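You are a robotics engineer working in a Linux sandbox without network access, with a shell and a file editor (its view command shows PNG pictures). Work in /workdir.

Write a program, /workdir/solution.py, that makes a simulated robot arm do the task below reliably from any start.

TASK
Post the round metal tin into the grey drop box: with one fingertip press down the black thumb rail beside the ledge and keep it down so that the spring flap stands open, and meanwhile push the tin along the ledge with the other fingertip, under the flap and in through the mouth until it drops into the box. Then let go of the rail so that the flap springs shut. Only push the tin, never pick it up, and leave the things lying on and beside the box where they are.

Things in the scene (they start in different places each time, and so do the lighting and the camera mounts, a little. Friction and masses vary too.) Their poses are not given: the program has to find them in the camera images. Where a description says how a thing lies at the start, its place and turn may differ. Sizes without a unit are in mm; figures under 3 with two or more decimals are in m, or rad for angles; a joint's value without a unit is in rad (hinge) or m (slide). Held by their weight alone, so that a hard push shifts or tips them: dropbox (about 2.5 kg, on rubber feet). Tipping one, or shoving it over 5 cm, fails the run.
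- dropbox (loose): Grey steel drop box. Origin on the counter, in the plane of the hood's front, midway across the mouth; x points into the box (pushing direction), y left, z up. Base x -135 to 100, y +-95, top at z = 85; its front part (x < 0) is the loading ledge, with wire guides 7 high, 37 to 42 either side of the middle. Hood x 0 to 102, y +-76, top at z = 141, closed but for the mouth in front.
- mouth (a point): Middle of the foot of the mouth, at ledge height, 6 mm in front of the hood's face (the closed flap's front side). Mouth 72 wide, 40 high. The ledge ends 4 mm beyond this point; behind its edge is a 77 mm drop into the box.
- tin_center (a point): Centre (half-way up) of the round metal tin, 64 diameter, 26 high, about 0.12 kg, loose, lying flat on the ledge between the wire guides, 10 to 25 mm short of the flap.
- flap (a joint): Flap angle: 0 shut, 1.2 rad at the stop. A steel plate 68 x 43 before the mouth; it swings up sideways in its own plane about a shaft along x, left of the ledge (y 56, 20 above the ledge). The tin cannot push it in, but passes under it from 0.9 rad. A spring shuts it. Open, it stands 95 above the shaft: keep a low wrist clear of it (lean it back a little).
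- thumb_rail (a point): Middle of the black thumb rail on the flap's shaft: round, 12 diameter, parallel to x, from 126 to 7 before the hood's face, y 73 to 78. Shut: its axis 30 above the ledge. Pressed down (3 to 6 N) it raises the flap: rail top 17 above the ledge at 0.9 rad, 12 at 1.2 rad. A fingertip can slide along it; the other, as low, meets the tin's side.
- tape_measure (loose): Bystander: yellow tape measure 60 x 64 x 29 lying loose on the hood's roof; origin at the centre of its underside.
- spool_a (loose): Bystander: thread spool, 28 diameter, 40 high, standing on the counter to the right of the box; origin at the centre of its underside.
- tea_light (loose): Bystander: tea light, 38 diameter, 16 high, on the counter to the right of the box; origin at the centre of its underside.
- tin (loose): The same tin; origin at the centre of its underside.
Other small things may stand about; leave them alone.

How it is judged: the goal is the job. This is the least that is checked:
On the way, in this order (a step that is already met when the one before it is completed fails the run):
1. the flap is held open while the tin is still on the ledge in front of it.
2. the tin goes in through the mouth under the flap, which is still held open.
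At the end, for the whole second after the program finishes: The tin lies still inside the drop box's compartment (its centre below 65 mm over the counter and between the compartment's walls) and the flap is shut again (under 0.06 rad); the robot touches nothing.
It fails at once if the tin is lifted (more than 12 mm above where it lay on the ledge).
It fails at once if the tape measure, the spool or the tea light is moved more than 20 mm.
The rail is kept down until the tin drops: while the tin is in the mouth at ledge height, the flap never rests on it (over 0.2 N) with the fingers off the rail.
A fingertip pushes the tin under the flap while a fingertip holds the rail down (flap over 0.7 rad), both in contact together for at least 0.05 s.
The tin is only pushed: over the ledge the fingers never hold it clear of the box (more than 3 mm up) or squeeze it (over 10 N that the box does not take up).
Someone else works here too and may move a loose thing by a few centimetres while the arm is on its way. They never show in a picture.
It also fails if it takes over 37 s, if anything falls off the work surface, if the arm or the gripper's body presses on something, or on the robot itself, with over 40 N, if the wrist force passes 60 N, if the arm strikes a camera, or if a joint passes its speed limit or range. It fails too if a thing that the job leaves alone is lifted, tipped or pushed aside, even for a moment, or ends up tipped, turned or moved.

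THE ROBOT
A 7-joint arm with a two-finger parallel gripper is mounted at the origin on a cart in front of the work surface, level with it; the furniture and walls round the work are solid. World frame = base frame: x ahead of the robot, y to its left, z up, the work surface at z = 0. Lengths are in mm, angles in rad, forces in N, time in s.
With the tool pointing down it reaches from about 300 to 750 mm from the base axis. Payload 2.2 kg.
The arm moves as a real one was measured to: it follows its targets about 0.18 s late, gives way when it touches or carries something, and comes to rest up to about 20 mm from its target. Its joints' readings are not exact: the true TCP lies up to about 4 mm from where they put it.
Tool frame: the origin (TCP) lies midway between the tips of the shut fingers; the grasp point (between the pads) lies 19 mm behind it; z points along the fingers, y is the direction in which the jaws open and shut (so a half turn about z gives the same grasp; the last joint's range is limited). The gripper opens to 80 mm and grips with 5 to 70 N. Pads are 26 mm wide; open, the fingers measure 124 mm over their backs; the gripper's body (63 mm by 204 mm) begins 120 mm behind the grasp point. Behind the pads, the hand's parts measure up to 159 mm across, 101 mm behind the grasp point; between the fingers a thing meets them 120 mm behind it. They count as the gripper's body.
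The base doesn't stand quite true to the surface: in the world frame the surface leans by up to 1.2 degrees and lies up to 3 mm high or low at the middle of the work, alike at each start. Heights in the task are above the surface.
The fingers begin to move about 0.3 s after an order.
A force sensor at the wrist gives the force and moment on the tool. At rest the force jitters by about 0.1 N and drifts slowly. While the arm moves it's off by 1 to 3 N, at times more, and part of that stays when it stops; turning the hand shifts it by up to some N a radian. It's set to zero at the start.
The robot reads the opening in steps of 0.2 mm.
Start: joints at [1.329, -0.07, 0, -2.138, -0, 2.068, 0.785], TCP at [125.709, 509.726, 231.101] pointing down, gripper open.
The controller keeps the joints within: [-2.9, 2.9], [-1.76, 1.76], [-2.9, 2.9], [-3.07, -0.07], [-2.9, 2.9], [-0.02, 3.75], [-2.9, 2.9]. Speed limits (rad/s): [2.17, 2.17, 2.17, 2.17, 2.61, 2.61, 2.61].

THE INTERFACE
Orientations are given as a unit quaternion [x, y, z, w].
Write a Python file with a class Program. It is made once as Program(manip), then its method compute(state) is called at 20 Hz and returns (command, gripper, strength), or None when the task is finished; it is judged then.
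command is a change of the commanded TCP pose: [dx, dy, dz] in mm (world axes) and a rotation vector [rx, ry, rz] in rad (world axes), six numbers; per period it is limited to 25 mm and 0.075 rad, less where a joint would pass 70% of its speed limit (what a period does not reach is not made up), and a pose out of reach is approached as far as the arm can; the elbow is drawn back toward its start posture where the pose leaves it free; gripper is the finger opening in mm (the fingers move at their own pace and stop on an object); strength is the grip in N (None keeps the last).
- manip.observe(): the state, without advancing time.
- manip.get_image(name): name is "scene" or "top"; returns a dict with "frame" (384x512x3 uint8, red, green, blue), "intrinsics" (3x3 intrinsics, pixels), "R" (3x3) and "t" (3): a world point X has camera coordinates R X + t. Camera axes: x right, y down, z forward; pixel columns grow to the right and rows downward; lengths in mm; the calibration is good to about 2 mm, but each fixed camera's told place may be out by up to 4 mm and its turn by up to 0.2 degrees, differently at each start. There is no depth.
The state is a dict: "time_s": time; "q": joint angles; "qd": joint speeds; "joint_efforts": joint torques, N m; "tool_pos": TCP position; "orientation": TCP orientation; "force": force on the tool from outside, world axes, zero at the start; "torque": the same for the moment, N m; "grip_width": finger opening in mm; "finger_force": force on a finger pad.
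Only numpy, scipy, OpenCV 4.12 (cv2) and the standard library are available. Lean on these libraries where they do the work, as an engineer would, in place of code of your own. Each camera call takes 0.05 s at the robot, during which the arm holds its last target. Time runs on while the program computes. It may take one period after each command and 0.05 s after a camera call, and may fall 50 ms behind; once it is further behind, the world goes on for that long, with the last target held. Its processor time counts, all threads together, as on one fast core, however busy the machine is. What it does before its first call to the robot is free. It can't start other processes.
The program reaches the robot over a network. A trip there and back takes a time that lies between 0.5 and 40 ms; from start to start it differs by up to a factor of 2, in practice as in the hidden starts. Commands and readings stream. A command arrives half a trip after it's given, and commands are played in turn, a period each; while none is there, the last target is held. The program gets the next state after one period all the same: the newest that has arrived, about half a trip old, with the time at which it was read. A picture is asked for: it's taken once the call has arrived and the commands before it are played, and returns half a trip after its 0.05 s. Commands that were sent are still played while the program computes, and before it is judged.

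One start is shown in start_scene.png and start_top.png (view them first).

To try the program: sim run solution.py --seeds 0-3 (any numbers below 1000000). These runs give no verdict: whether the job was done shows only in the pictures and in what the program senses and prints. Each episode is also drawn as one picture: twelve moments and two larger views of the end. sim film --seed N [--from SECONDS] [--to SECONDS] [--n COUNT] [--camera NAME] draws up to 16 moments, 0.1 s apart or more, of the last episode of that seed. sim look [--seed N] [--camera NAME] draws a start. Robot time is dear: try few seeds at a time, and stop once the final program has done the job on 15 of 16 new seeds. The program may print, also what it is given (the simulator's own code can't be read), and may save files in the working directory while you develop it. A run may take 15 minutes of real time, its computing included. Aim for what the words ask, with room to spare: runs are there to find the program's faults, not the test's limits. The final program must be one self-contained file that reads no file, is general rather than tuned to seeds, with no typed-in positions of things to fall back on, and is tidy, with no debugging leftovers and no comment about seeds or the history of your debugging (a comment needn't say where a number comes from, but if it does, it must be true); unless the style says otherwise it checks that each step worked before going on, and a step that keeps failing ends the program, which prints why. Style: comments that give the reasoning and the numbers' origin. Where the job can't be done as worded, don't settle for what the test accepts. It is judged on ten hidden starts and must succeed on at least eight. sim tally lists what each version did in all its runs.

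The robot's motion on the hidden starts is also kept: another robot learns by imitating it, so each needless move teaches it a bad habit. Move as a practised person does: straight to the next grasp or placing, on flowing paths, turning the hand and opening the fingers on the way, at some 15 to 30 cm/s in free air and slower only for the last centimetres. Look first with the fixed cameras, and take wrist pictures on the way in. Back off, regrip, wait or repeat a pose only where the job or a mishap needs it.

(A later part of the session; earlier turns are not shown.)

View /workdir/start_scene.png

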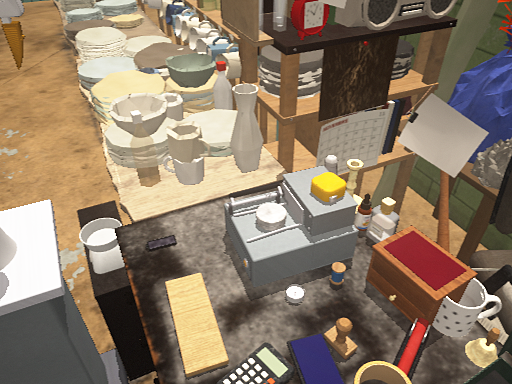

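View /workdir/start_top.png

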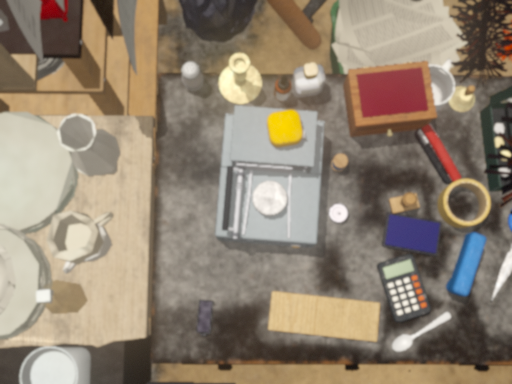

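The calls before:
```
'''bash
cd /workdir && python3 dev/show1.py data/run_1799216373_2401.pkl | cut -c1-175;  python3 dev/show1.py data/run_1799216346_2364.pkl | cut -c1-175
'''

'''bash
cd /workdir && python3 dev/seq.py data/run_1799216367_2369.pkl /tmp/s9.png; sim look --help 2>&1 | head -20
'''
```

```text
5.81  press [-72.5  69.1  40.4] e [ 2.7 -1.4 -0.7] ang [-29.6  -0.5  -0.0] F [ 0.1 -0.1  0.0] push [-98.3  -2.5  40.5] c [2.2 4.0 1.9]
5.86  press [-72.4  69.4  40.1] e [ 2.7 -1.1 -0.9] ang [-29.6  -0.4  -0.0] F [0.2 0.0 0.2] push [-98.2  -2.2  40.2] c [3.4 4.4 0.9]
5.91  press [-72.6  70.0  40.0] e [ 2.5 -0.6 -1.0] ang [-29.6  -0.4  -0.1] F [-0.0  0.5  0.1] push [-98.4  -1.7  40.1] c [4.5 4.4 0.2]
5.96  press [-72.8  70.5  39.9] e [ 2.3 -0.0 -0.8] ang [-29.5  -0.4  -0.0] F [-0.1  0.3  0.2] push [-98.5  -1.1  40.0] c [ 3.5  4.2 -0.1]
6.01  press [-73.0  71.2  39.9] e [ 2.2  0.6 -0.4] ang [-29.5  -0.3  -0.0] F [-0.3  0.6  0.2] push [-98.6  -0.5  40.0] c [ 2.0  3.4 -2.0]
6.06  press [-73.3  71.8  39.8] e [2.0 1.1 0.2] ang [-29.4  -0.3  -0.0] F [-0.4  0.7  0.4] push [-98.8   0.0  39.9] c [ 0.2  2.6 -4.6]
6.11  press [-73.5  72.1  39.4] e [1.7 1.5 0.9] ang [-29.4  -0.3  -0.0] F [-0.6  0.5  0.5] push [-99.0   0.4  39.5] c [-1.5  1.9 -7.3]
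6.16  press [-73.7  72.3  38.9] e [1.5 1.6 1.5] ang [-29.4  -0.2  -0.1] F [-0.3  0.5  0.6] push [-99.2   0.5  39.0] c [-2.3  1.5 -7.6]
6.21  press [-74.1  72.1  37.8] e [1.1 1.4 1.7] ang [-29.4  -0.2  -0.1] F [-0.4  0.7  0.9] push [-99.6   0.4  38.0] c [-2.9  1.2 -7.8]
6.26  press [-74.8  71.8  36.0] e [0.4 0.9 1.1] ang [-29.4  -0.0  -0.2] F [-0.1  0.6  1.2] push [-100.4    0.1   36.3] c [-3.4  0.9 -8.0]
6.31  press [-74.8  71.7  34.1] e [0.4 0.6 0.5] ang [-29.4  -0.0  -0.2] F [-0.3  1.5  3.3] push [-100.3    0.0   34.4] c [-3.7  0.4 -8.0]
6.36  press [-74.7  72.4  32.7] e [0.5 1.1 0.2] ang [-29.4  -0.0  -0.2] F [-0.2  1.7  3.4] push [-100.2    0.7   33.0] c [-3.8 -0.1 -8.0]
6.41  press [-74.9  73.4  31.5] e [0.4 1.8 0.2] ang [-29.3  -0.0  -0.1] F [0.0 2.0 3.3] push [-100.2    1.7   31.7] c [-3.8 -0.6 -7.9]
6.46  press [-75.0  74.2  30.3] e [0.3 2.3 0.2] ang [-29.3  -0.1  -0.1] F [0.1 1.7 2.7] push [-100.3    2.4   30.4] c [-3.9 -1.0 -7.8]
6.51  press [-75.1  74.6  29.1] e [0.2 2.4 0.1] ang [-29.2  -0.1  -0.1] F [-0.1  2.2  2.9] push [-100.4    2.8   29.2] c [-3.9 -1.6 -7.8]
6.56  press [-75.1  74.9  28.0] e [0.2 2.4 0.2] ang [-29.3  -0.1  -0.0] F [0.0 2.4 3.3] push [-100.4    3.1   28.0] c [-3.9 -2.1 -7.7]
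6.61  press [-75.1  75.1  26.9] e [0.1 2.4 0.3] ang [-29.4  -0.2   0.0] F [-0.0  2.6  3.2] push [-100.6    3.3   26.9] c [-4.0 -2.4 -7.6]
6.66  press [-75.1  75.3  25.9] e [0.0 2.5 0.5] ang [-29.5  -0.2   0.0] F [-0.2  2.7  3.1] push [-100.8    3.7   25.9] c [-4.0 -2.9 -7.6]
6.71  press [-75.2  75.5  24.9] e [-0.1  2.4  0.6] ang [-29.6  -0.2   0.1] F [0.4 2.7 2.5] push [-101.0    3.9   24.8] c [-4.0 -3.3 -7.5]
6.76  press [-75.3  75.5  23.8] e [-0.2  2.4  0.7] ang [-29.7  -0.2   0.1] F [0.1 2.8 3.0] push [-101.2    4.0   23.7] c [-3.9 -3.8 -7.5]
6.81  press [-75.4  75.4  22.6] e [-0.4  2.2  0.8] ang [-29.8  -0.1   0.1] F [0.1 3.0 2.6] push [-101.4    3.9   22.6] c [-3.8 -4.3 -7.5]
6.86  press [-75.5  75.0  21.5] e [-0.5  1.9  0.9] ang [-29.8  -0.1   0.0] F [-0.0  2.8  2.8] push [-101.5    3.5   21.5] c [-3.8 -4.5 -7.5]
6.91  press [-75.7  74.5  20.2] e [-0.7  1.5  0.8] ang [-29.9  -0.1   0.0] F [0.6 2.6 3.2] push [-101.7    3.0   20.2] c [-3.7 -4.7 -7.4]
6.96  press [-75.8  73.8  19.0] e [-0.8  1.0  0.8] ang [-29.9  -0.1  -0.0] F [0.4 2.8 2.9] push [-101.9    2.3   19.0] c [-3.6 -4.9 -7.4]
7.01  press [-75.8  73.1  17.7] e [-0.9  0.6  0.7] ang [-30.0  -0.0  -0.0] F [-0.2  2.4  3.2] push [-102.1    1.7   17.8] c [-3.5 -4.9 -7.3]
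7.06  press [-75.9  72.4  16.4] e [-1.1  0.1  0.7] ang [-30.1   0.0  -0.1] F [-0.3  2.4  3.0] push [-102.2    1.0   16.5] c [-3.3 -5.0 -7.3]
7.11   push [-76.0  71.9  15.1] e [-1.2 -0.8 -1.6] ang [-30.1   0.0  -0.1] F [-0.4  2.2  3.1] push [-102.4    0.5   15.2] c [-1.2 -4.6 -6.9]
7.25   push [-75.9  71.0  11.8] e [-1.2 -0.9 -1.5] ang [-30.2   0.1  -0.1] F [-0.2  2.3  3.3] push [-102.5   -0.4   11.9] c [ 1.8 -4.4 -6.0]
7.30   push [-76.0  70.7  10.8] e [-1.2 -1.0 -1.3] ang [-30.2   0.1  -0.1] F [-0.2  1.7  3.3] push [-102.5   -0.7   11.0] c [ 5.5 -3.6 -4.5]
7.35   push [-75.9  70.3  10.2] e [-1.2 -1.1 -0.8] ang [-30.3   0.1  -0.1] F [-0.5  1.9  3.2] push [-102.5   -1.0   10.3] c [ 5.8 -3.6 -3.8]
7.40   push [-75.6  70.2   9.8] e [-1.2 -1.1 -0.3] ang [-30.3   0.1  -0.1] F [-1.0  2.2  4.3] push [-102.2   -1.2    9.9] c [ 4.5 -4.0 -3.7]
7.45   push [-75.5  70.3   9.8] e [-1.6 -0.9  0.3] ang [-30.3   0.1  -0.1] F [-1.7  1.9  4.3] push [-102.1   -1.0    9.9] c [ 3.9 -4.0 -3.8]
7.50   push [-74.9  70.5  10.2] e [-1.7 -0.5  1.1] ang [-30.3   0.0  -0.0] F [-2.5  1.4  3.8] push [-101.5   -0.8   10.2] c [ 5.1 -3.5 -3.4]
7.55   push [-73.8  70.6  10.6] e [-1.8 -0.4  1.5] ang [-30.3   0.0   0.0] F [-2.8  0.8  3.8] push [-100.4   -0.7   10.5] c [ 5.9 -2.9 -3.1]
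7.60   push [-72.4  70.5  10.6] e [-2.1 -0.6  1.6] ang [-30.3  -0.0   0.1] F [-2.7  0.7  3.6] push [-99.0  -0.8  10.5] c [ 6.3 -2.3 -2.9]
7.65   push [-70.9  70.2  10.6] e [-2.4 -0.9  1.6] ang [-30.2  -0.0   0.1] F [-3.0  1.1  4.0] push [-97.4  -1.2  10.5] c [ 6.5 -2.1 -3.2]
7.70   push [-68.9  69.9  10.6] e [-2.5 -1.2  1.6] ang [-30.0  -0.0   0.1] F [-3.1  0.8  3.9] push [-95.1  -1.5  10.6] c [ 6.7 -1.7 -3.3]
7.75   push [-66.3  69.6  10.7] e [-2.1 -1.5  1.7] ang [-29.8  -0.1   0.1] F [-2.7  0.6  4.1] push [-92.3  -1.9  10.6] c [ 6.5 -1.4 -3.6]
7.80   push [-63.7  69.3  10.8] e [-1.9 -1.9  1.7] ang [-29.7  -0.1   0.1] F [-2.5  0.6  3.8] push [-89.6  -2.3  10.7] c [ 6.3 -0.9 -3.6]
7.85   push [-60.9  69.2  10.8] e [-1.6 -2.0  1.7] ang [-29.6  -0.1   0.1] F [-2.9  0.6  3.8] push [-86.7  -2.5  10.7] c [ 6.4 -0.6 -3.6]
7.90   push [-58.3  69.0  10.7] e [-1.2 -2.2  1.7] ang [-29.5  -0.1   0.1] F [-3.5 -0.0  4.1] push [-83.8  -2.6  10.6] c [ 6.7 -0.1 -3.8]
7.95   push [-55.8  69.0  10.5] e [-1.1 -2.3  1.5] ang [-29.3  -0.1   0.1] F [-3.8  0.5  4.3] push [-81.2  -2.8  10.5] c [ 6.9 -0.0 -4.2]
8.00   push [-53.5  69.1  10.4] e [-1.1 -2.1  1.4] ang [-29.2  -0.0   0.0] F [-3.4  0.2  4.6] push [-78.7  -2.8  10.4] c [ 6.5  0.1 -4.8]
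8.05   push [-51.2  69.2  10.4] e [-1.1 -2.0  1.4] ang [-29.0  -0.0   0.0] F [-3.4 -0.3  4.3] push [-76.2  -2.7  10.4] c [ 6.5  0.5 -4.7]
8.10   push [-48.9  69.4  10.3] e [-1.0 -1.8  1.3] ang [-28.8  -0.0   0.0] F [-3.3  0.2  4.5] push [-73.6  -2.6  10.3] c [ 6.2  0.4 -5.0]
8.15   push [-46.7  69.6  10.3] e [-0.9 -1.6  1.3] ang [-28.5  -0.0   0.0] F [-2.9  0.5  4.3] push [-71.0  -2.5  10.3] c [ 5.8  0.2 -5.0]
8.20   push [-44.6  69.8  10.2] e [-0.9 -1.4  1.2] ang [-28.2  -0.0   0.0] F [-3.2  0.1  4.5] push [-68.6  -2.4  10.2] c [ 5.7  0.1 -5.2]
8.25   push [-42.6  70.1  10.1] e [-0.9 -1.1  1.1] ang [-27.9  -0.0   0.0] F [-3.5 -0.3  4.7] push [-66.1  -2.3  10.1] c [ 5.8  0.0 -5.4]
8.30   push [-40.8  70.2   9.9] e [-1.1 -0.9  0.9] ang [-27.5  -0.0   0.0] F [-3.2 -0.2  4.9] push [-63.9  -2.3   9.9] c [ 5.5 -0.3 -5.8]
8.35   push [-39.2  70.4   9.8] e [-1.4 -0.7  0.8] ang [-27.0   0.0   0.0] F [-3.7 -0.3  4.9] push [-61.7  -2.3   9.8] c [ 5.8 -0.7 -6.0]
8.40   push [-37.8  70.6   9.8] e [-1.7 -0.5  0.8] ang [-26.5   0.1   0.0] F [-3.9 -0.2  5.2] push [-59.6  -2.3   9.8] c [ 5.9 -0.8 -6.4]
8.45   push [-36.4  70.8   9.8] e [-2.0 -0.3  0.8] ang [-25.9   0.1   0.0] F [-4.0 -0.3  5.0] push [-57.4  -2.4   9.8] c [ 6.1 -0.8 -6.4]
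8.50   push [-34.9  71.0   9.9] e [-2.2 -0.1  0.8] ang [-25.2   0.1   0.0] F [-3.5 -0.0  4.7] push [-55.1  -2.4   9.8] c [ 5.9 -0.8 -6.1]
8.55   push [-33.6  71.2   9.8] e [-2.3  0.2  0.8] ang [-24.5   0.1   0.0] F [-3.7 -0.3  5.4] push [-52.9  -2.4   9.7] c [ 5.7 -0.9 -6.7]
8.60   push [-32.3  71.4   9.7] e [-2.4  0.4  0.7] ang [-23.7   0.1   0.1] F [-3.9 -0.5  5.4] push [-50.5  -2.5   9.6] c [ 5.8 -0.9 -7.0]
8.65   push [-31.1  71.7   9.7] e [-2.4  0.7  0.7] ang [-22.8   0.1   0.1] F [-3.9  0.0  5.8] push [-48.1  -2.5   9.6] c [ 5.6 -1.1 -7.5]
8.70   push [-29.9  71.8   9.8] e [-2.3  0.8  0.7] ang [-21.8   0.1   0.1] F [-3.8  0.1  5.7] push [-45.7  -2.6   9.6] c [ 5.6 -1.4 -7.7]
8.75   push [-28.9  72.1   9.7] e [-2.2  1.1  0.6] ang [-20.8   0.1   0.2] F [-4.2 -0.0  5.5] push [-43.4  -2.7   9.5] c [ 5.9 -1.4 -7.5]
8.80   push [-28.2  72.3   9.5] e [-2.3  1.3  0.4] ang [-19.7   0.1   0.2] F [-4.2 -0.0  6.6] push [-41.2  -2.7   9.3] c [ 5.7 -1.7 -8.5]
8.85   push [-27.9  72.4   9.4] e [-2.6  1.4  0.3] ang [-18.6   0.2   0.1] F [-4.8 -0.1  7.1] push [-39.5  -2.8   9.2] c [ 6.1 -1.8 -9.7]
8.90   push [-27.8  72.4   9.2] e [-3.0  1.4  0.1] ang [-17.6   0.3   0.1] F [-5.0  0.0  6.9] push [-38.1  -3.0   9.0] c [  6.7  -1.9 -10.0]
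8.95   push [-27.8  72.4   9.2] e [-3.3  1.3  0.2] ang [-16.5   0.3   0.1] F [-4.9 -0.2  6.8] push [-36.6  -3.2   9.0] c [ 7.1 -2.0 -9.9]
9.00   push [-27.5  72.5   9.3] e [-3.4  1.4  0.2] ang [-15.5   0.3   0.1] F [-4.4  0.4  6.8] push [-35.1  -3.3   9.1] c [  7.0  -2.3 -10.0]
9.05   push [-27.0  72.6   9.2] e [-3.5  1.5  0.1] ang [-14.8   0.3   0.1] F [-5.3  0.3  7.3] push [-33.5  -3.2   8.9] c [  7.4  -2.6 -10.4]
9.10   push [-26.2  72.9   9.0] e [-3.4  1.8 -0.1] ang [-14.2   0.3   0.2] F [-4.9  0.4  6.6] push [-32.0  -3.0   8.7] c [  7.7  -2.8 -10.0]
9.15   push [-25.2  73.2   8.7] e [-3.4  2.1 -0.4] ang [-13.9   0.3   0.2] F [-4.8  0.7  6.6] push [-30.6  -2.7   8.4] c [-3.5 -4.2 -8.4]
9.20   push [-24.0  73.7   8.3] e [-3.2  2.6 -0.8] ang [-13.7   0.3   0.2] F [-3.5  1.2  5.2] push [-29.2  -2.2   7.9] c [-7.1 -3.8 -9.1]
9.25   push [-22.4  74.6   8.0] e [-2.6  3.5 -1.1] ang [-13.6   0.2   0.3] F [-2.8  3.3  5.8] push [-27.4  -1.3   7.6] c [-6.8 -5.3 -8.9]
9.30   push [-20.9  76.1   7.8] e [-0.6  4.9 -1.4] ang [-13.5   0.1   0.3] F [0.7 2.9 3.4] push [-25.7   0.1   7.4] c [-5.7 -5.9 -6.2]
9.35   push [-21.3  76.3   6.9] e [-0.3  5.2 -2.3] ang [-13.4   0.2   0.3] F [0.9 3.5 3.0] push [-26.1   0.4   6.4] c [-4.9 -6.6 -4.3]
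9.40   push [-21.4  76.8   6.1] e [ 0.6  5.7 -3.1] ang [-13.4   0.1   0.4] F [0.8 3.9 3.0] push [-26.1   0.9   5.6] c [-4.6 -7.5 -3.5]
9.45   push [-21.9  77.2   5.2] e [ 1.2  6.0 -4.0] ang [-13.3   0.0   0.4] F [0.3 4.0 2.3] push [-26.5   1.2   4.7] c [-4.6 -8.3 -3.3]
9.50   push [-22.4  77.3   4.5] e [ 2.1  6.1 -4.7] ang [-13.3   0.0   0.4] F [0.4 3.9 1.5] push [-27.0   1.4   4.0] c [-4.7 -8.9 -3.0]
9.55 let_go [-22.4  77.3   4.3] e [ 2.1  6.1 -5.0] ang [-13.3   0.0   0.4] F [-0.1  4.0  2.1] push [-27.0   1.3   3.8] c [-1.9 -4.7  4.6]
9.60 let_go [-22.4  77.3   4.4] e [ 2.1  6.1 -4.9] ang [-13.3   0.0   0.4] F [-0.2  4.2  1.9] push [-27.0   1.3   3.9] c [-2.4 -4.8  4.7]
9.65 let_go [-22.3  77.2   4.5] e [ 2.2  6.0 -4.7] ang [-13.3  -0.0   0.4] F [-0.2  4.5  1.5] push [-26.9   1.2   4.0] c [-3.7 -5.1  5.0]
9.70 let_go [-22.3  77.3   4.7] e [ 2.2  6.1 -4.6] ang [-13.3  -0.0   0.4] F [-0.1  4.1  0.5] push [-26.8   1.3   4.2] c [-6.2 -5.6  5.5]
9.75 let_go [-22.1  77.6   5.3] e [ 2.5  6.4 -4.0] ang [-13.2  -0.1   0.4] F [-1.4  4.4  0.3] push [-26.6   1.6   4.8] c [-9.2 -6.2  6.1]
9.80 let_go [-21.9  78.2   6.3] e [ 2.8  7.0 -3.3] ang [-13.2  -0.1   0.5] F [-1.3  3.8  0.7] push [-26.4   2.2   5.8] c [-9.6 -6.2  5.9]
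9.85 let_go [-21.7  78.7   7.6] e [ 3.2  7.5 -2.7] ang [-13.2  -0.2   0.5] F [-1.5  4.0  1.0] push [-26.1   2.7   7.0] c [-10.0  -6.2   5.7]
9.90 let_go [-21.9  79.2   9.0] e [ 3.5  8.0 -2.5] ang [-13.1  -0.3   0.6] F [-0.9  4.1  0.4] push [-26.3   3.2   8.3] c [-10.3  -6.1   5.6]
9.95 let_go [-22.2  79.7  10.9] e [ 4.0  8.5 -2.6] ang [-13.1  -0.3   0.6] F [0.1 4.8 0.4] push [-26.5   3.7  10.1] c [-10.6  -6.0   5.4]
10.00 let_go [-22.1  80.4  13.5] e [ 5.1  9.1 -2.8] ang [-13.0  -0.4   0.7] F [0.5 5.7 0.0] push [-26.4   4.4  12.7] c [-10.7  -5.9   5.3]
10.05 let_go [-22.3  80.9  17.0] e [ 6.5  9.7 -3.1] ang [-13.0  -0.5   0.7] F [1.3 4.8 0.7] push [-26.5   4.9  16.1] c [-10.7  -5.7   5.3]
10.10 let_go [-22.5  81.1  21.4] e [ 8.0  9.9 -3.3] ang [-13.0  -0.6   0.8] F [1.6 5.0 1.3] push [-26.7   5.1  20.4] c [-10.7  -5.5   5.2]
10.15 let_go [-23.6  80.5  26.6] e [ 9.0  9.3 -3.4] ang [-13.0  -0.6   0.8] F [1.4 2.5 1.5] push [-27.7   4.5  25.7] c [-10.5  -5.3   5.2]
10.20 let_go [-25.6  78.9  32.3] e [ 9.2  7.7 -3.5] ang [-13.0  -0.5   0.6] F [0.9 0.9 0.5] push [-29.8   2.9  31.6] c [-10.2  -5.1   5.3]
10.25 let_go [-28.7  76.9  38.1] e [ 8.5  5.7 -3.6] ang [-13.0  -0.4   0.4] F [ 0.2  0.5 -0.0] push [-32.9   0.9  37.6] c [-9.9 -4.9  5.4]
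10.30 let_go [-32.3  75.0  44.0] e [ 7.2  3.7 -3.8] ang [-13.0  -0.2   0.3] F [ 0.1 -0.2  0.0] push [-36.5  -1.0  43.7] c [-9.7 -4.8  5.6]
10.35 let_go [-35.6  73.5  50.0] e [ 6.2  2.3 -3.6] ang [-13.0  -0.1   0.1] F [-0.2 -0.0 -0.2] push [-39.8  -2.5  49.8] c [-9.4 -4.7  5.7]
10.40 let_go [-38.5  72.5  55.9] e [ 5.3  1.3 -3.0] ang [-13.1  -0.0   0.1] F [-0.3  0.3  0.4] push [-42.7  -3.5  55.8] c [-9.2 -4.7  5.8]
10.45 let_go [-40.8  71.8  61.6] e [ 4.7  0.5 -1.9] ang [-13.1  -0.0   0.1] F [-0.8  0.6  0.5] push [-45.1  -4.2  61.5] c [-9.1 -4.7  5.9]
10.50 let_go [-42.7  71.2  66.7] e [ 4.2 -0.0 -0.5] ang [-13.1  -0.1   0.1] F [-0.2  1.0  0.4] push [-47.1  -4.8  66.7] c [-9.0 -4.7  5.9]
10.55 let_go [-44.3  70.7  70.9] e [ 3.7 -0.5  1.0] ang [-13.1  -0.1   0.1] F [-0.2  0.4  0.4] push [-48.7  -5.3  70.9] c [-9.0 -4.8  5.9]
10.60 let_go [-45.5  70.4  74.1] e [ 3.3 -0.8  2.2] ang [-13.1  -0.1   0.1] F [-0.3  0.4  0.8] push [-49.9  -5.6  74.0] c [-9.1 -4.9  5.8]
10.65 let_go [-46.3  70.2  76.3] e [ 2.9 -1.0  3.2] ang [-13.2  -0.2   0.1] F [-0.8  0.3  0.9] push [-50.7  -5.8  76.2] c [-9.1 -4.9  5.8]
5.73  press [-61.3  69.2  42.1] e [ 1.8 -1.5  0.6] ang [-29.7  -1.7  -0.1] F [-0.2 -0.0 -0.1] push [-87.1  -2.4  42.7] c [3.6 4.0 1.9]
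5.78  press [-61.0  69.3  41.3] e [ 2.1 -1.3  0.0] ang [-29.6  -1.2  -0.1] F [-0.6 -0.4 -0.3] push [-86.8  -2.3  41.7] c [5.0 4.2 1.1]
5.83  press [-60.7  69.5  40.7] e [ 2.4 -1.1 -0.4] ang [-29.6  -0.8  -0.0] F [-0.2 -0.3 -0.5] push [-86.5  -2.1  40.9] c [6.2 4.3 0.4]
5.88  press [-60.4  69.6  40.2] e [ 2.8 -0.9 -0.6] ang [-29.6  -0.7   0.0] F [ 0.5  0.0 -0.5] push [-86.1  -2.0  40.3] c [5.2 4.1 0.2]
5.93  press [-60.2  70.0  39.8] e [ 2.9 -0.5 -0.6] ang [-29.6  -0.6   0.1] F [-0.0 -0.0 -0.2] push [-86.0  -1.6  39.8] c [ 3.3  3.6 -2.0]
5.98  press [-60.5  70.5  39.2] e [ 2.7 -0.0 -0.4] ang [-29.6  -0.6   0.1] F [-0.5  0.3 -0.5] push [-86.2  -1.1  39.3] c [ 1.3  3.1 -4.6]
6.03  press [-60.7  71.1  38.7] e [2.4 0.5 0.0] ang [-29.6  -0.5   0.1] F [-0.6  0.4 -0.4] push [-86.4  -0.5  38.7] c [-0.7  2.6 -7.2]
6.08  press [-61.0  71.5  38.0] e [2.1 0.9 0.5] ang [-29.5  -0.4   0.0] F [-0.5  0.1  0.4] push [-86.7  -0.1  38.0] c [-1.7  2.4 -7.6]
6.13  press [-61.5  71.9  36.8] e [1.7 1.2 0.6] ang [-29.5  -0.3  -0.0] F [-0.2  0.3  0.4] push [-87.1   0.2  36.9] c [-2.5  2.1 -7.7]
6.18  press [-62.3  72.0  35.1] e [0.9 1.2 0.1] ang [-29.5  -0.2  -0.1] F [-0.2 -0.0  0.7] push [-87.9   0.4  35.2] c [-2.9  1.9 -7.7]
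6.23  press [-62.4  72.2  33.3] e [ 0.8  1.1 -0.4] ang [-29.5  -0.1  -0.1] F [0.2 1.2 2.8] push [-88.0   0.5  33.5] c [-3.0  1.2 -7.6]
6.28  press [-62.3  72.6  31.9] e [ 1.0  1.3 -0.6] ang [-29.4  -0.1  -0.1] F [0.1 1.5 3.3] push [-87.8   0.9  32.1] c [-3.1  0.6 -7.5]
6.33  press [-62.4  73.5  30.7] e [ 0.9  1.9 -0.6] ang [-29.3  -0.1  -0.1] F [0.2 1.5 2.4] push [-87.8   1.8  30.9] c [-3.2  0.0 -7.3]
6.38  press [-62.5  74.3  29.6] e [ 0.8  2.4 -0.5] ang [-29.3  -0.1  -0.1] F [0.2 1.4 2.5] push [-87.8   2.5  29.8] c [-3.2 -0.4 -7.2]
6.43  press [-62.6  74.7  28.6] e [ 0.8  2.6 -0.4] ang [-29.3  -0.1  -0.1] F [0.2 1.4 2.5] push [-87.9   3.0  28.7] c [-3.3 -0.9 -7.1]
6.48  press [-62.6  74.9  27.6] e [ 0.7  2.5 -0.1] ang [-29.3  -0.1  -0.1] F [0.3 1.6 2.3] push [-88.0   3.2  27.7] c [-3.4 -1.5 -7.0]
6.53  press [-62.6  75.1  26.7] e [0.6 2.4 0.1] ang [-29.4  -0.1  -0.0] F [0.1 1.5 2.3] push [-88.1   3.4  26.8] c [-3.5 -1.6 -6.9]
6.58  press [-62.7  75.3  25.7] e [0.5 2.4 0.3] ang [-29.5  -0.1  -0.0] F [0.4 1.8 2.4] push [-88.3   3.6  25.8] c [-3.5 -2.2 -6.9]
6.63  press [-62.7  75.6  24.8] e [0.4 2.5 0.6] ang [-29.6  -0.1  -0.0] F [0.4 1.6 2.2] push [-88.5   3.9  24.8] c [-3.6 -2.6 -6.8]
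6.68  press [-62.7  75.7  23.8] e [0.3 2.5 0.8] ang [-29.7  -0.1  -0.0] F [0.6 2.1 2.4] push [-88.6   4.1  23.8] c [-3.6 -3.2 -6.8]
6.73  press [-62.8  75.8  22.8] e [0.3 2.6 1.0] ang [-29.7  -0.1   0.0] F [0.7 2.4 2.5] push [-88.7   4.2  22.8] c [-3.7 -3.9 -6.8]
6.78  press [-62.9  75.6  21.7] e [0.1 2.5 1.1] ang [-29.8  -0.1   0.0] F [0.4 2.3 2.7] push [-88.8   4.1  21.7] c [-3.7 -4.3 -6.8]
6.83  press [-63.1  75.3  20.5] e [-0.1  2.3  1.1] ang [-29.8  -0.1   0.0] F [0.6 2.3 2.5] push [-89.1   3.8  20.6] c [-3.7 -4.7 -6.8]
6.88  press [-63.3  74.7  19.3] e [-0.3  1.9  1.1] ang [-29.9  -0.0  -0.0] F [0.3 2.0 2.4] push [-89.3   3.2  19.3] c [-3.6 -4.9 -6.7]
6.93  press [-63.4  74.1  18.1] e [-0.4  1.5  1.1] ang [-29.9  -0.0  -0.0] F [0.3 2.2 2.8] push [-89.5   2.6  18.1] c [-3.6 -5.2 -6.7]
6.98  press [-63.6  73.4  16.7] e [-0.7  1.1  1.0] ang [-30.0   0.0  -0.0] F [0.3 2.0 2.5] push [-89.8   2.0  16.8] c [-3.5 -5.4 -6.7]
7.03   push [-63.7  72.7  15.5] e [-1.0 -0.2 -1.2] ang [-30.0   0.0  -0.1] F [-0.3  2.1  2.6] push [-90.0   1.3  15.5] c [-1.4 -5.5 -6.3]
7.17   push [-63.8  71.5  12.2] e [-1.0 -0.3 -1.2] ang [-30.2   0.1  -0.1] F [0.1 1.7 2.5] push [-90.3   0.2  12.2] c [ 1.5 -5.3 -5.5]
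7.22   push [-63.9  71.3  11.1] e [-1.1 -0.4 -1.1] ang [-30.2   0.1  -0.1] F [0.1 1.7 2.5] push [-90.3  -0.1  11.2] c [ 4.8 -5.2 -4.2]
7.27   push [-63.7  71.0  10.3] e [-1.0 -0.4 -0.7] ang [-30.2   0.1  -0.1] F [-0.3  1.8  2.8] push [-90.2  -0.4  10.4] c [ 4.9 -5.1 -3.4]
7.32   push [-63.6  70.8   9.8] e [-1.1 -0.4 -0.3] ang [-30.2   0.1  -0.1] F [-0.6  1.8  3.1] push [-90.1  -0.5   9.9] c [ 3.5 -5.1 -2.8]
7.37   push [-63.5  70.7   9.5] e [-1.6 -0.5 -0.0] ang [-30.3   0.1  -0.1] F [-1.0  1.4  2.7] push [-90.1  -0.7   9.5] c [ 3.4 -4.9 -2.5]
7.42   push [-62.7  70.6   9.6] e [-1.6 -0.4  0.4] ang [-30.3   0.1  -0.0] F [-2.0  1.5  2.8] push [-89.3  -0.7   9.6] c [ 4.5 -4.9 -2.3]
7.47   push [-61.5  70.6   9.7] e [-1.6 -0.5  0.7] ang [-30.3   0.0   0.0] F [-2.4  0.6  3.0] push [-88.1  -0.7   9.7] c [ 5.3 -4.5 -2.1]
7.52   push [-60.1  70.5  10.0] e [-1.7 -0.6  1.0] ang [-30.3  -0.0   0.0] F [-2.4  0.3  2.6] push [-86.7  -0.8   9.9] c [ 5.7 -4.4 -2.1]
7.57   push [-58.4  70.2  10.2] e [-2.0 -0.8  1.2] ang [-30.3   0.0   0.0] F [-2.6  0.0  2.7] push [-85.1  -1.1  10.2] c [ 6.1 -4.0 -2.0]
7.62   push [-56.2  70.0  10.6] e [-2.0 -1.0  1.5] ang [-30.3  -0.0   0.1] F [-2.5  0.2  2.5] push [-82.9  -1.3  10.5] c [ 6.2 -3.9 -2.1]
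7.67   push [-53.7  69.9  11.0] e [-1.7 -1.1  1.9] ang [-30.2  -0.1   0.1] F [-2.9  0.6  2.7] push [-80.2  -1.4  10.9] c [ 6.5 -4.0 -2.1]
7.72   push [-51.3  69.9  11.2] e [-1.6 -1.2  2.1] ang [-29.9  -0.1   0.1] F [-2.4  0.3  3.3] push [-77.4  -1.7  11.0] c [ 6.2 -3.9 -2.3]
7.77   push [-48.8  69.7  11.3] e [-1.3 -1.4  2.2] ang [-29.6  -0.1   0.2] F [-2.3  0.1  3.0] push [-74.5  -1.9  11.1] c [ 6.0 -3.6 -2.5]
7.82   push [-46.1  69.7  11.3] e [-0.9 -1.5  2.2] ang [-29.3  -0.1   0.2] F [-2.5  0.1  2.8] push [-71.5  -2.1  11.1] c [ 5.8 -3.4 -2.6]
7.87   push [-43.7  69.6  11.2] e [-0.6 -1.6  2.1] ang [-29.0  -0.1   0.2] F [-2.8 -0.1  3.6] push [-68.7  -2.3  11.0] c [ 5.9 -3.1 -2.7]
7.92   push [-41.5  69.5  11.1] e [-0.6 -1.7  2.0] ang [-28.7  -0.1   0.2] F [-2.7 -0.3  3.3] push [-66.1  -2.5  10.9] c [ 5.8 -2.7 -2.7]
7.97   push [-39.4  69.6  11.0] e [-0.5 -1.6  1.9] ang [-28.4  -0.1   0.2] F [-2.8 -0.4  3.5] push [-63.6  -2.6  10.8] c [ 5.7 -2.4 -2.8]
8.02   push [-37.5  69.7  10.9] e [-0.6 -1.5  1.8] ang [-28.0  -0.1   0.2] F [-2.6 -0.1  3.2] push [-61.2  -2.7  10.7] c [ 5.4 -2.3 -3.0]
8.07   push [-35.7  69.8  10.8] e [-0.6 -1.4  1.7] ang [-27.5  -0.1   0.2] F [-3.0 -0.6  3.1] push [-58.8  -2.7  10.6] c [ 5.4 -2.0 -3.0]
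8.12   push [-33.9  70.0  10.8] e [-0.6 -1.1  1.7] ang [-27.0  -0.1   0.2] F [-3.1 -0.5  3.5] push [-56.3  -2.7  10.6] c [ 5.4 -1.9 -3.0]
8.17   push [-32.3  70.2  10.8] e [-0.7 -1.0  1.7] ang [-26.3  -0.1   0.1] F [-2.7 -0.2  3.6] push [-53.9  -2.8  10.6] c [ 5.0 -1.8 -3.1]
8.22   push [-30.9  70.3  10.7] e [-0.8 -0.8  1.6] ang [-25.6  -0.1   0.1] F [-2.7 -0.3  3.4] push [-51.6  -3.0  10.6] c [ 4.8 -1.8 -3.1]
8.27   push [-29.5  70.5  10.7] e [-0.8 -0.6  1.6] ang [-24.8  -0.1   0.1] F [-2.7 -0.1  3.1] push [-49.2  -3.0  10.5] c [ 4.6 -1.8 -3.2]
8.32   push [-28.2  70.7  10.6] e [-0.7 -0.4  1.6] ang [-23.9  -0.1   0.1] F [-2.7 -0.2  3.7] push [-46.7  -3.2  10.5] c [ 4.4 -1.7 -3.2]
8.37   push [-27.3  70.8  10.5] e [-0.8 -0.2  1.5] ang [-22.9  -0.1   0.1] F [-3.3 -0.6  3.9] push [-44.5  -3.3  10.5] c [ 4.5 -1.5 -3.6]
8.42   push [-27.0  70.8  10.3] e [-1.3 -0.2  1.3] ang [-21.9  -0.0   0.0] F [-3.7  0.1  4.1] push [-42.9  -3.6  10.3] c [ 4.8 -1.7 -3.9]
8.47   push [-26.9  70.7  10.2] e [-1.9 -0.3  1.2] ang [-20.8   0.1  -0.0] F [-3.8 -0.3  3.8] push [-41.4  -4.0  10.2] c [ 5.2 -1.5 -3.7]
8.52   push [-26.7  70.6  10.1] e [-2.2 -0.4  1.1] ang [-19.7   0.1  -0.0] F [-3.6 -0.0  4.2] push [-39.8  -4.3  10.1] c [ 5.1 -1.6 -4.2]
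8.57   push [-26.4  70.7  10.1] e [-2.2 -0.3  1.1] ang [-18.6   0.1  -0.0] F [-3.6  0.2  4.2] push [-38.0  -4.5  10.1] c [ 5.6 -1.6 -4.8]
8.62   push [-26.1  70.7  10.0] e [-2.1 -0.3  1.0] ang [-17.5   0.1   0.0] F [-3.5 -0.1  4.0] push [-36.3  -4.7  10.0] c [ 5.6 -1.4 -4.6]
8.67   push [-25.5  70.8  10.0] e [-1.7 -0.2  1.0] ang [-16.5   0.0   0.0] F [-2.9 -0.1  4.1] push [-34.3  -4.8  10.0] c [ 5.2 -1.3 -4.8]
8.72   push [-24.9  71.0  10.0] e [-1.3 -0.1  1.0] ang [-15.5  -0.0   0.1] F [-2.8 -0.0  4.4] push [-32.4  -4.8   9.9] c [ 4.7 -1.3 -5.3]
8.77   push [-23.9  71.2  10.1] e [-0.8  0.2  1.0] ang [-14.8  -0.1   0.1] F [-2.9  0.1  3.9] push [-30.5  -4.6   9.9] c [-8.6 -1.3 -3.2]
8.82   push [-22.8  71.4   9.9] e [-0.4  0.3  0.8] ang [-14.4  -0.1   0.2] F [-2.8 -0.1  3.9] push [-28.8  -4.5   9.7] c [-9.2 -1.2 -4.8]
8.87   push [-21.7  71.6   9.7] e [-0.2  0.5  0.6] ang [-14.1  -0.1   0.2] F [-2.8 -0.3  4.2] push [-27.4  -4.3   9.5] c [-9.4 -1.1 -5.0]
8.92   push [-21.9  71.5   9.1] e [-0.2  0.4 -0.0] ang [-13.9  -0.1   0.1] F [-1.9 -0.3  4.8] push [-27.3  -4.4   8.9] c [-9.6 -1.1 -5.7]
8.97   push [-22.4  71.5   8.8] e [-0.4  0.4 -0.3] ang [-13.9  -0.0   0.1] F [-0.6  0.1  5.4] push [-27.8  -4.4   8.7] c [-9.9 -1.3 -6.7]
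9.02   push [-22.4  71.6   9.0] e [ 0.0  0.5 -0.1] ang [-13.9  -0.0   0.1] F [-0.4  0.2  5.0] push [-27.8  -4.4   8.9] c [-9.9 -1.5 -6.8]
9.07   push [-22.5  71.5   9.0] e [ 0.7  0.4 -0.1] ang [-13.8  -0.0   0.1] F [-0.1  0.1  4.7] push [-27.8  -4.4   8.9] c [-9.8 -1.5 -6.6]
9.12   push [-22.6  71.5   8.9] e [ 1.5  0.4 -0.1] ang [-13.8  -0.0   0.0] F [0.2 0.1 5.0] push [-27.9  -4.4   8.9] c [-9.9 -1.5 -6.7]
9.17 let_go [-22.7  71.5   8.9] e [ 1.5  0.4 -0.1] ang [-13.8  -0.0   0.0] F [ 0.3 -0.0  5.2] push [-27.9  -4.4   8.9] c [-5.9 -0.8  3.6]
9.22 let_go [-22.7  71.5   8.9] e [ 1.5  0.4 -0.1] ang [-13.8  -0.0   0.0] F [ 0.4 -0.0  5.1] push [-27.9  -4.5   8.9] c [-6.5 -0.8  3.7]
9.27 let_go [-22.7  71.5   8.9] e [ 1.5  0.3 -0.1] ang [-13.7  -0.0  -0.0] F [ 0.5 -0.1  5.1] push [-27.9  -4.5   8.9] c [-7.8 -0.8  3.9]
9.32 let_go [-22.6  71.5   9.2] e [1.6 0.4 0.2] ang [-13.7  -0.1   0.0] F [ 0.4 -0.3  3.8] push [-27.7  -4.4   9.2] c [-10.3  -0.8   4.4]
9.37 let_go [-22.2  71.6  10.1] e [2.0 0.4 1.0] ang [-13.7  -0.2   0.0] F [-0.5  0.2  2.6] push [-27.4  -4.4  10.1] c [-12.6  -0.8   4.8]
9.42 let_go [-21.9  71.8  11.0] e [2.4 0.7 1.7] ang [-13.7  -0.2   0.1] F [-1.0  0.4  2.5] push [-27.1  -4.1  11.0] c [-13.0  -0.8   4.6]
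9.47 let_go [-22.1  72.4  11.9] e [2.6 1.3 1.9] ang [-13.7  -0.3   0.1] F [-1.1 -0.0  2.6] push [-27.1  -3.5  11.8] c [-13.3  -0.7   4.5]
9.52 let_go [-22.4  72.7  12.9] e [2.7 1.5 1.7] ang [-13.6  -0.3   0.1] F [-0.1 -0.0  2.0] push [-27.5  -3.3  12.8] c [-13.6  -0.7   4.3]
9.57 let_go [-22.8  72.8  14.4] e [3.1 1.7 1.3] ang [-13.6  -0.3   0.1] F [0.6 0.8 1.7] push [-27.8  -3.2  14.3] c [-13.8  -0.6   4.2]
9.62 let_go [-23.1  73.0  16.5] e [3.8 1.9 0.5] ang [-13.6  -0.3   0.1] F [0.9 0.5 1.6] push [-28.2  -3.0  16.4] c [-13.9  -0.6   4.1]
9.67 let_go [-23.5  73.1  19.3] e [ 4.8  1.9 -0.4] ang [-13.6  -0.3   0.2] F [1.5 0.4 1.0] push [-28.5  -2.9  19.2] c [-13.9  -0.6   4.0]
9.72 let_go [-24.4  73.0  22.8] e [ 5.7  1.9 -1.4] ang [-13.6  -0.3   0.2] F [ 1.0 -0.4  0.3] push [-29.4  -2.9  22.7] c [-13.8  -0.5   4.0]
9.77 let_go [-26.0  72.6  27.0] e [ 6.1  1.5 -2.6] ang [-13.6  -0.3   0.1] F [ 0.9 -0.7  0.5] push [-31.1  -3.4  26.9] c [-13.6  -0.5   4.1]
9.82 let_go [-28.4  72.1  31.9] e [ 6.0  1.0 -3.5] ang [-13.6  -0.2   0.1] F [ 0.3 -0.4  0.3] push [-33.4  -3.8  31.8] c [-13.3  -0.5   4.1]
9.87 let_go [-31.3  71.9  37.2] e [ 5.5  0.8 -4.3] ang [-13.6  -0.0   0.1] F [-0.3  0.3 -0.9] push [-36.3  -4.0  37.1] c [-12.9  -0.5   4.2]
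9.92 let_go [-34.6  72.0  42.9] e [ 4.6  0.8 -4.8] ang [-13.6   0.2   0.0] F [-0.9  0.6 -0.2] push [-39.6  -4.0  42.8] c [-12.6  -0.5   4.4]
9.97 let_go [-37.6  72.1  48.8] e [ 3.8  0.9 -4.8] ang [-13.6   0.3   0.0] F [-0.7  0.3 -0.9] push [-42.7  -3.9  48.7] c [-12.4  -0.5   4.5]
10.02 let_go [-40.3  72.1  54.8] e [ 3.2  1.0 -4.1] ang [-13.6   0.3   0.0] F [-0.5  0.4 -0.3] push [-45.3  -3.9  54.6] c [-12.2  -0.6   4.6]
10.07 let_go [-42.6  72.2  60.5] e [ 2.7  1.0 -3.0] ang [-13.6   0.3   0.1] F [-0.8  0.3  0.6] push [-47.6  -3.8  60.3] c [-12.0  -0.6   4.7]
10.12 let_go [-44.5  72.3  65.6] e [ 2.2  1.2 -1.6] ang [-13.6   0.3   0.1] F [-0.4  0.1  0.4] push [-49.4  -3.6  65.4] c [-12.0  -0.6   4.7]
10.17 let_go [-46.0  72.3  69.8] e [ 1.8  1.1 -0.2] ang [-13.6   0.3   0.1] F [-0.3  0.3  0.5] push [-50.9  -3.7  69.6] c [-12.0  -0.6   4.7]
10.22 let_go [-47.2  72.3  73.0] e [1.3 1.2 1.1] ang [-13.5   0.2   0.1] F [-0.3  0.1  0.6] push [-52.1  -3.7  72.8] c [-12.0  -0.6   4.6]
10.27 let_go [-48.0  72.3  75.1] e [0.9 1.2 2.0] ang [-13.5   0.2   0.1] F [-0.3  0.3  0.2] push [-52.9  -3.7  74.9] c [-12.1  -0.6   4.6]
```

```text
usage: sim look [-h] [--seed SEED] [--camera CAMERA]

options:
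  -h, --help       show this help message and exit
  --seed SEED
  --camera CAMERA
```

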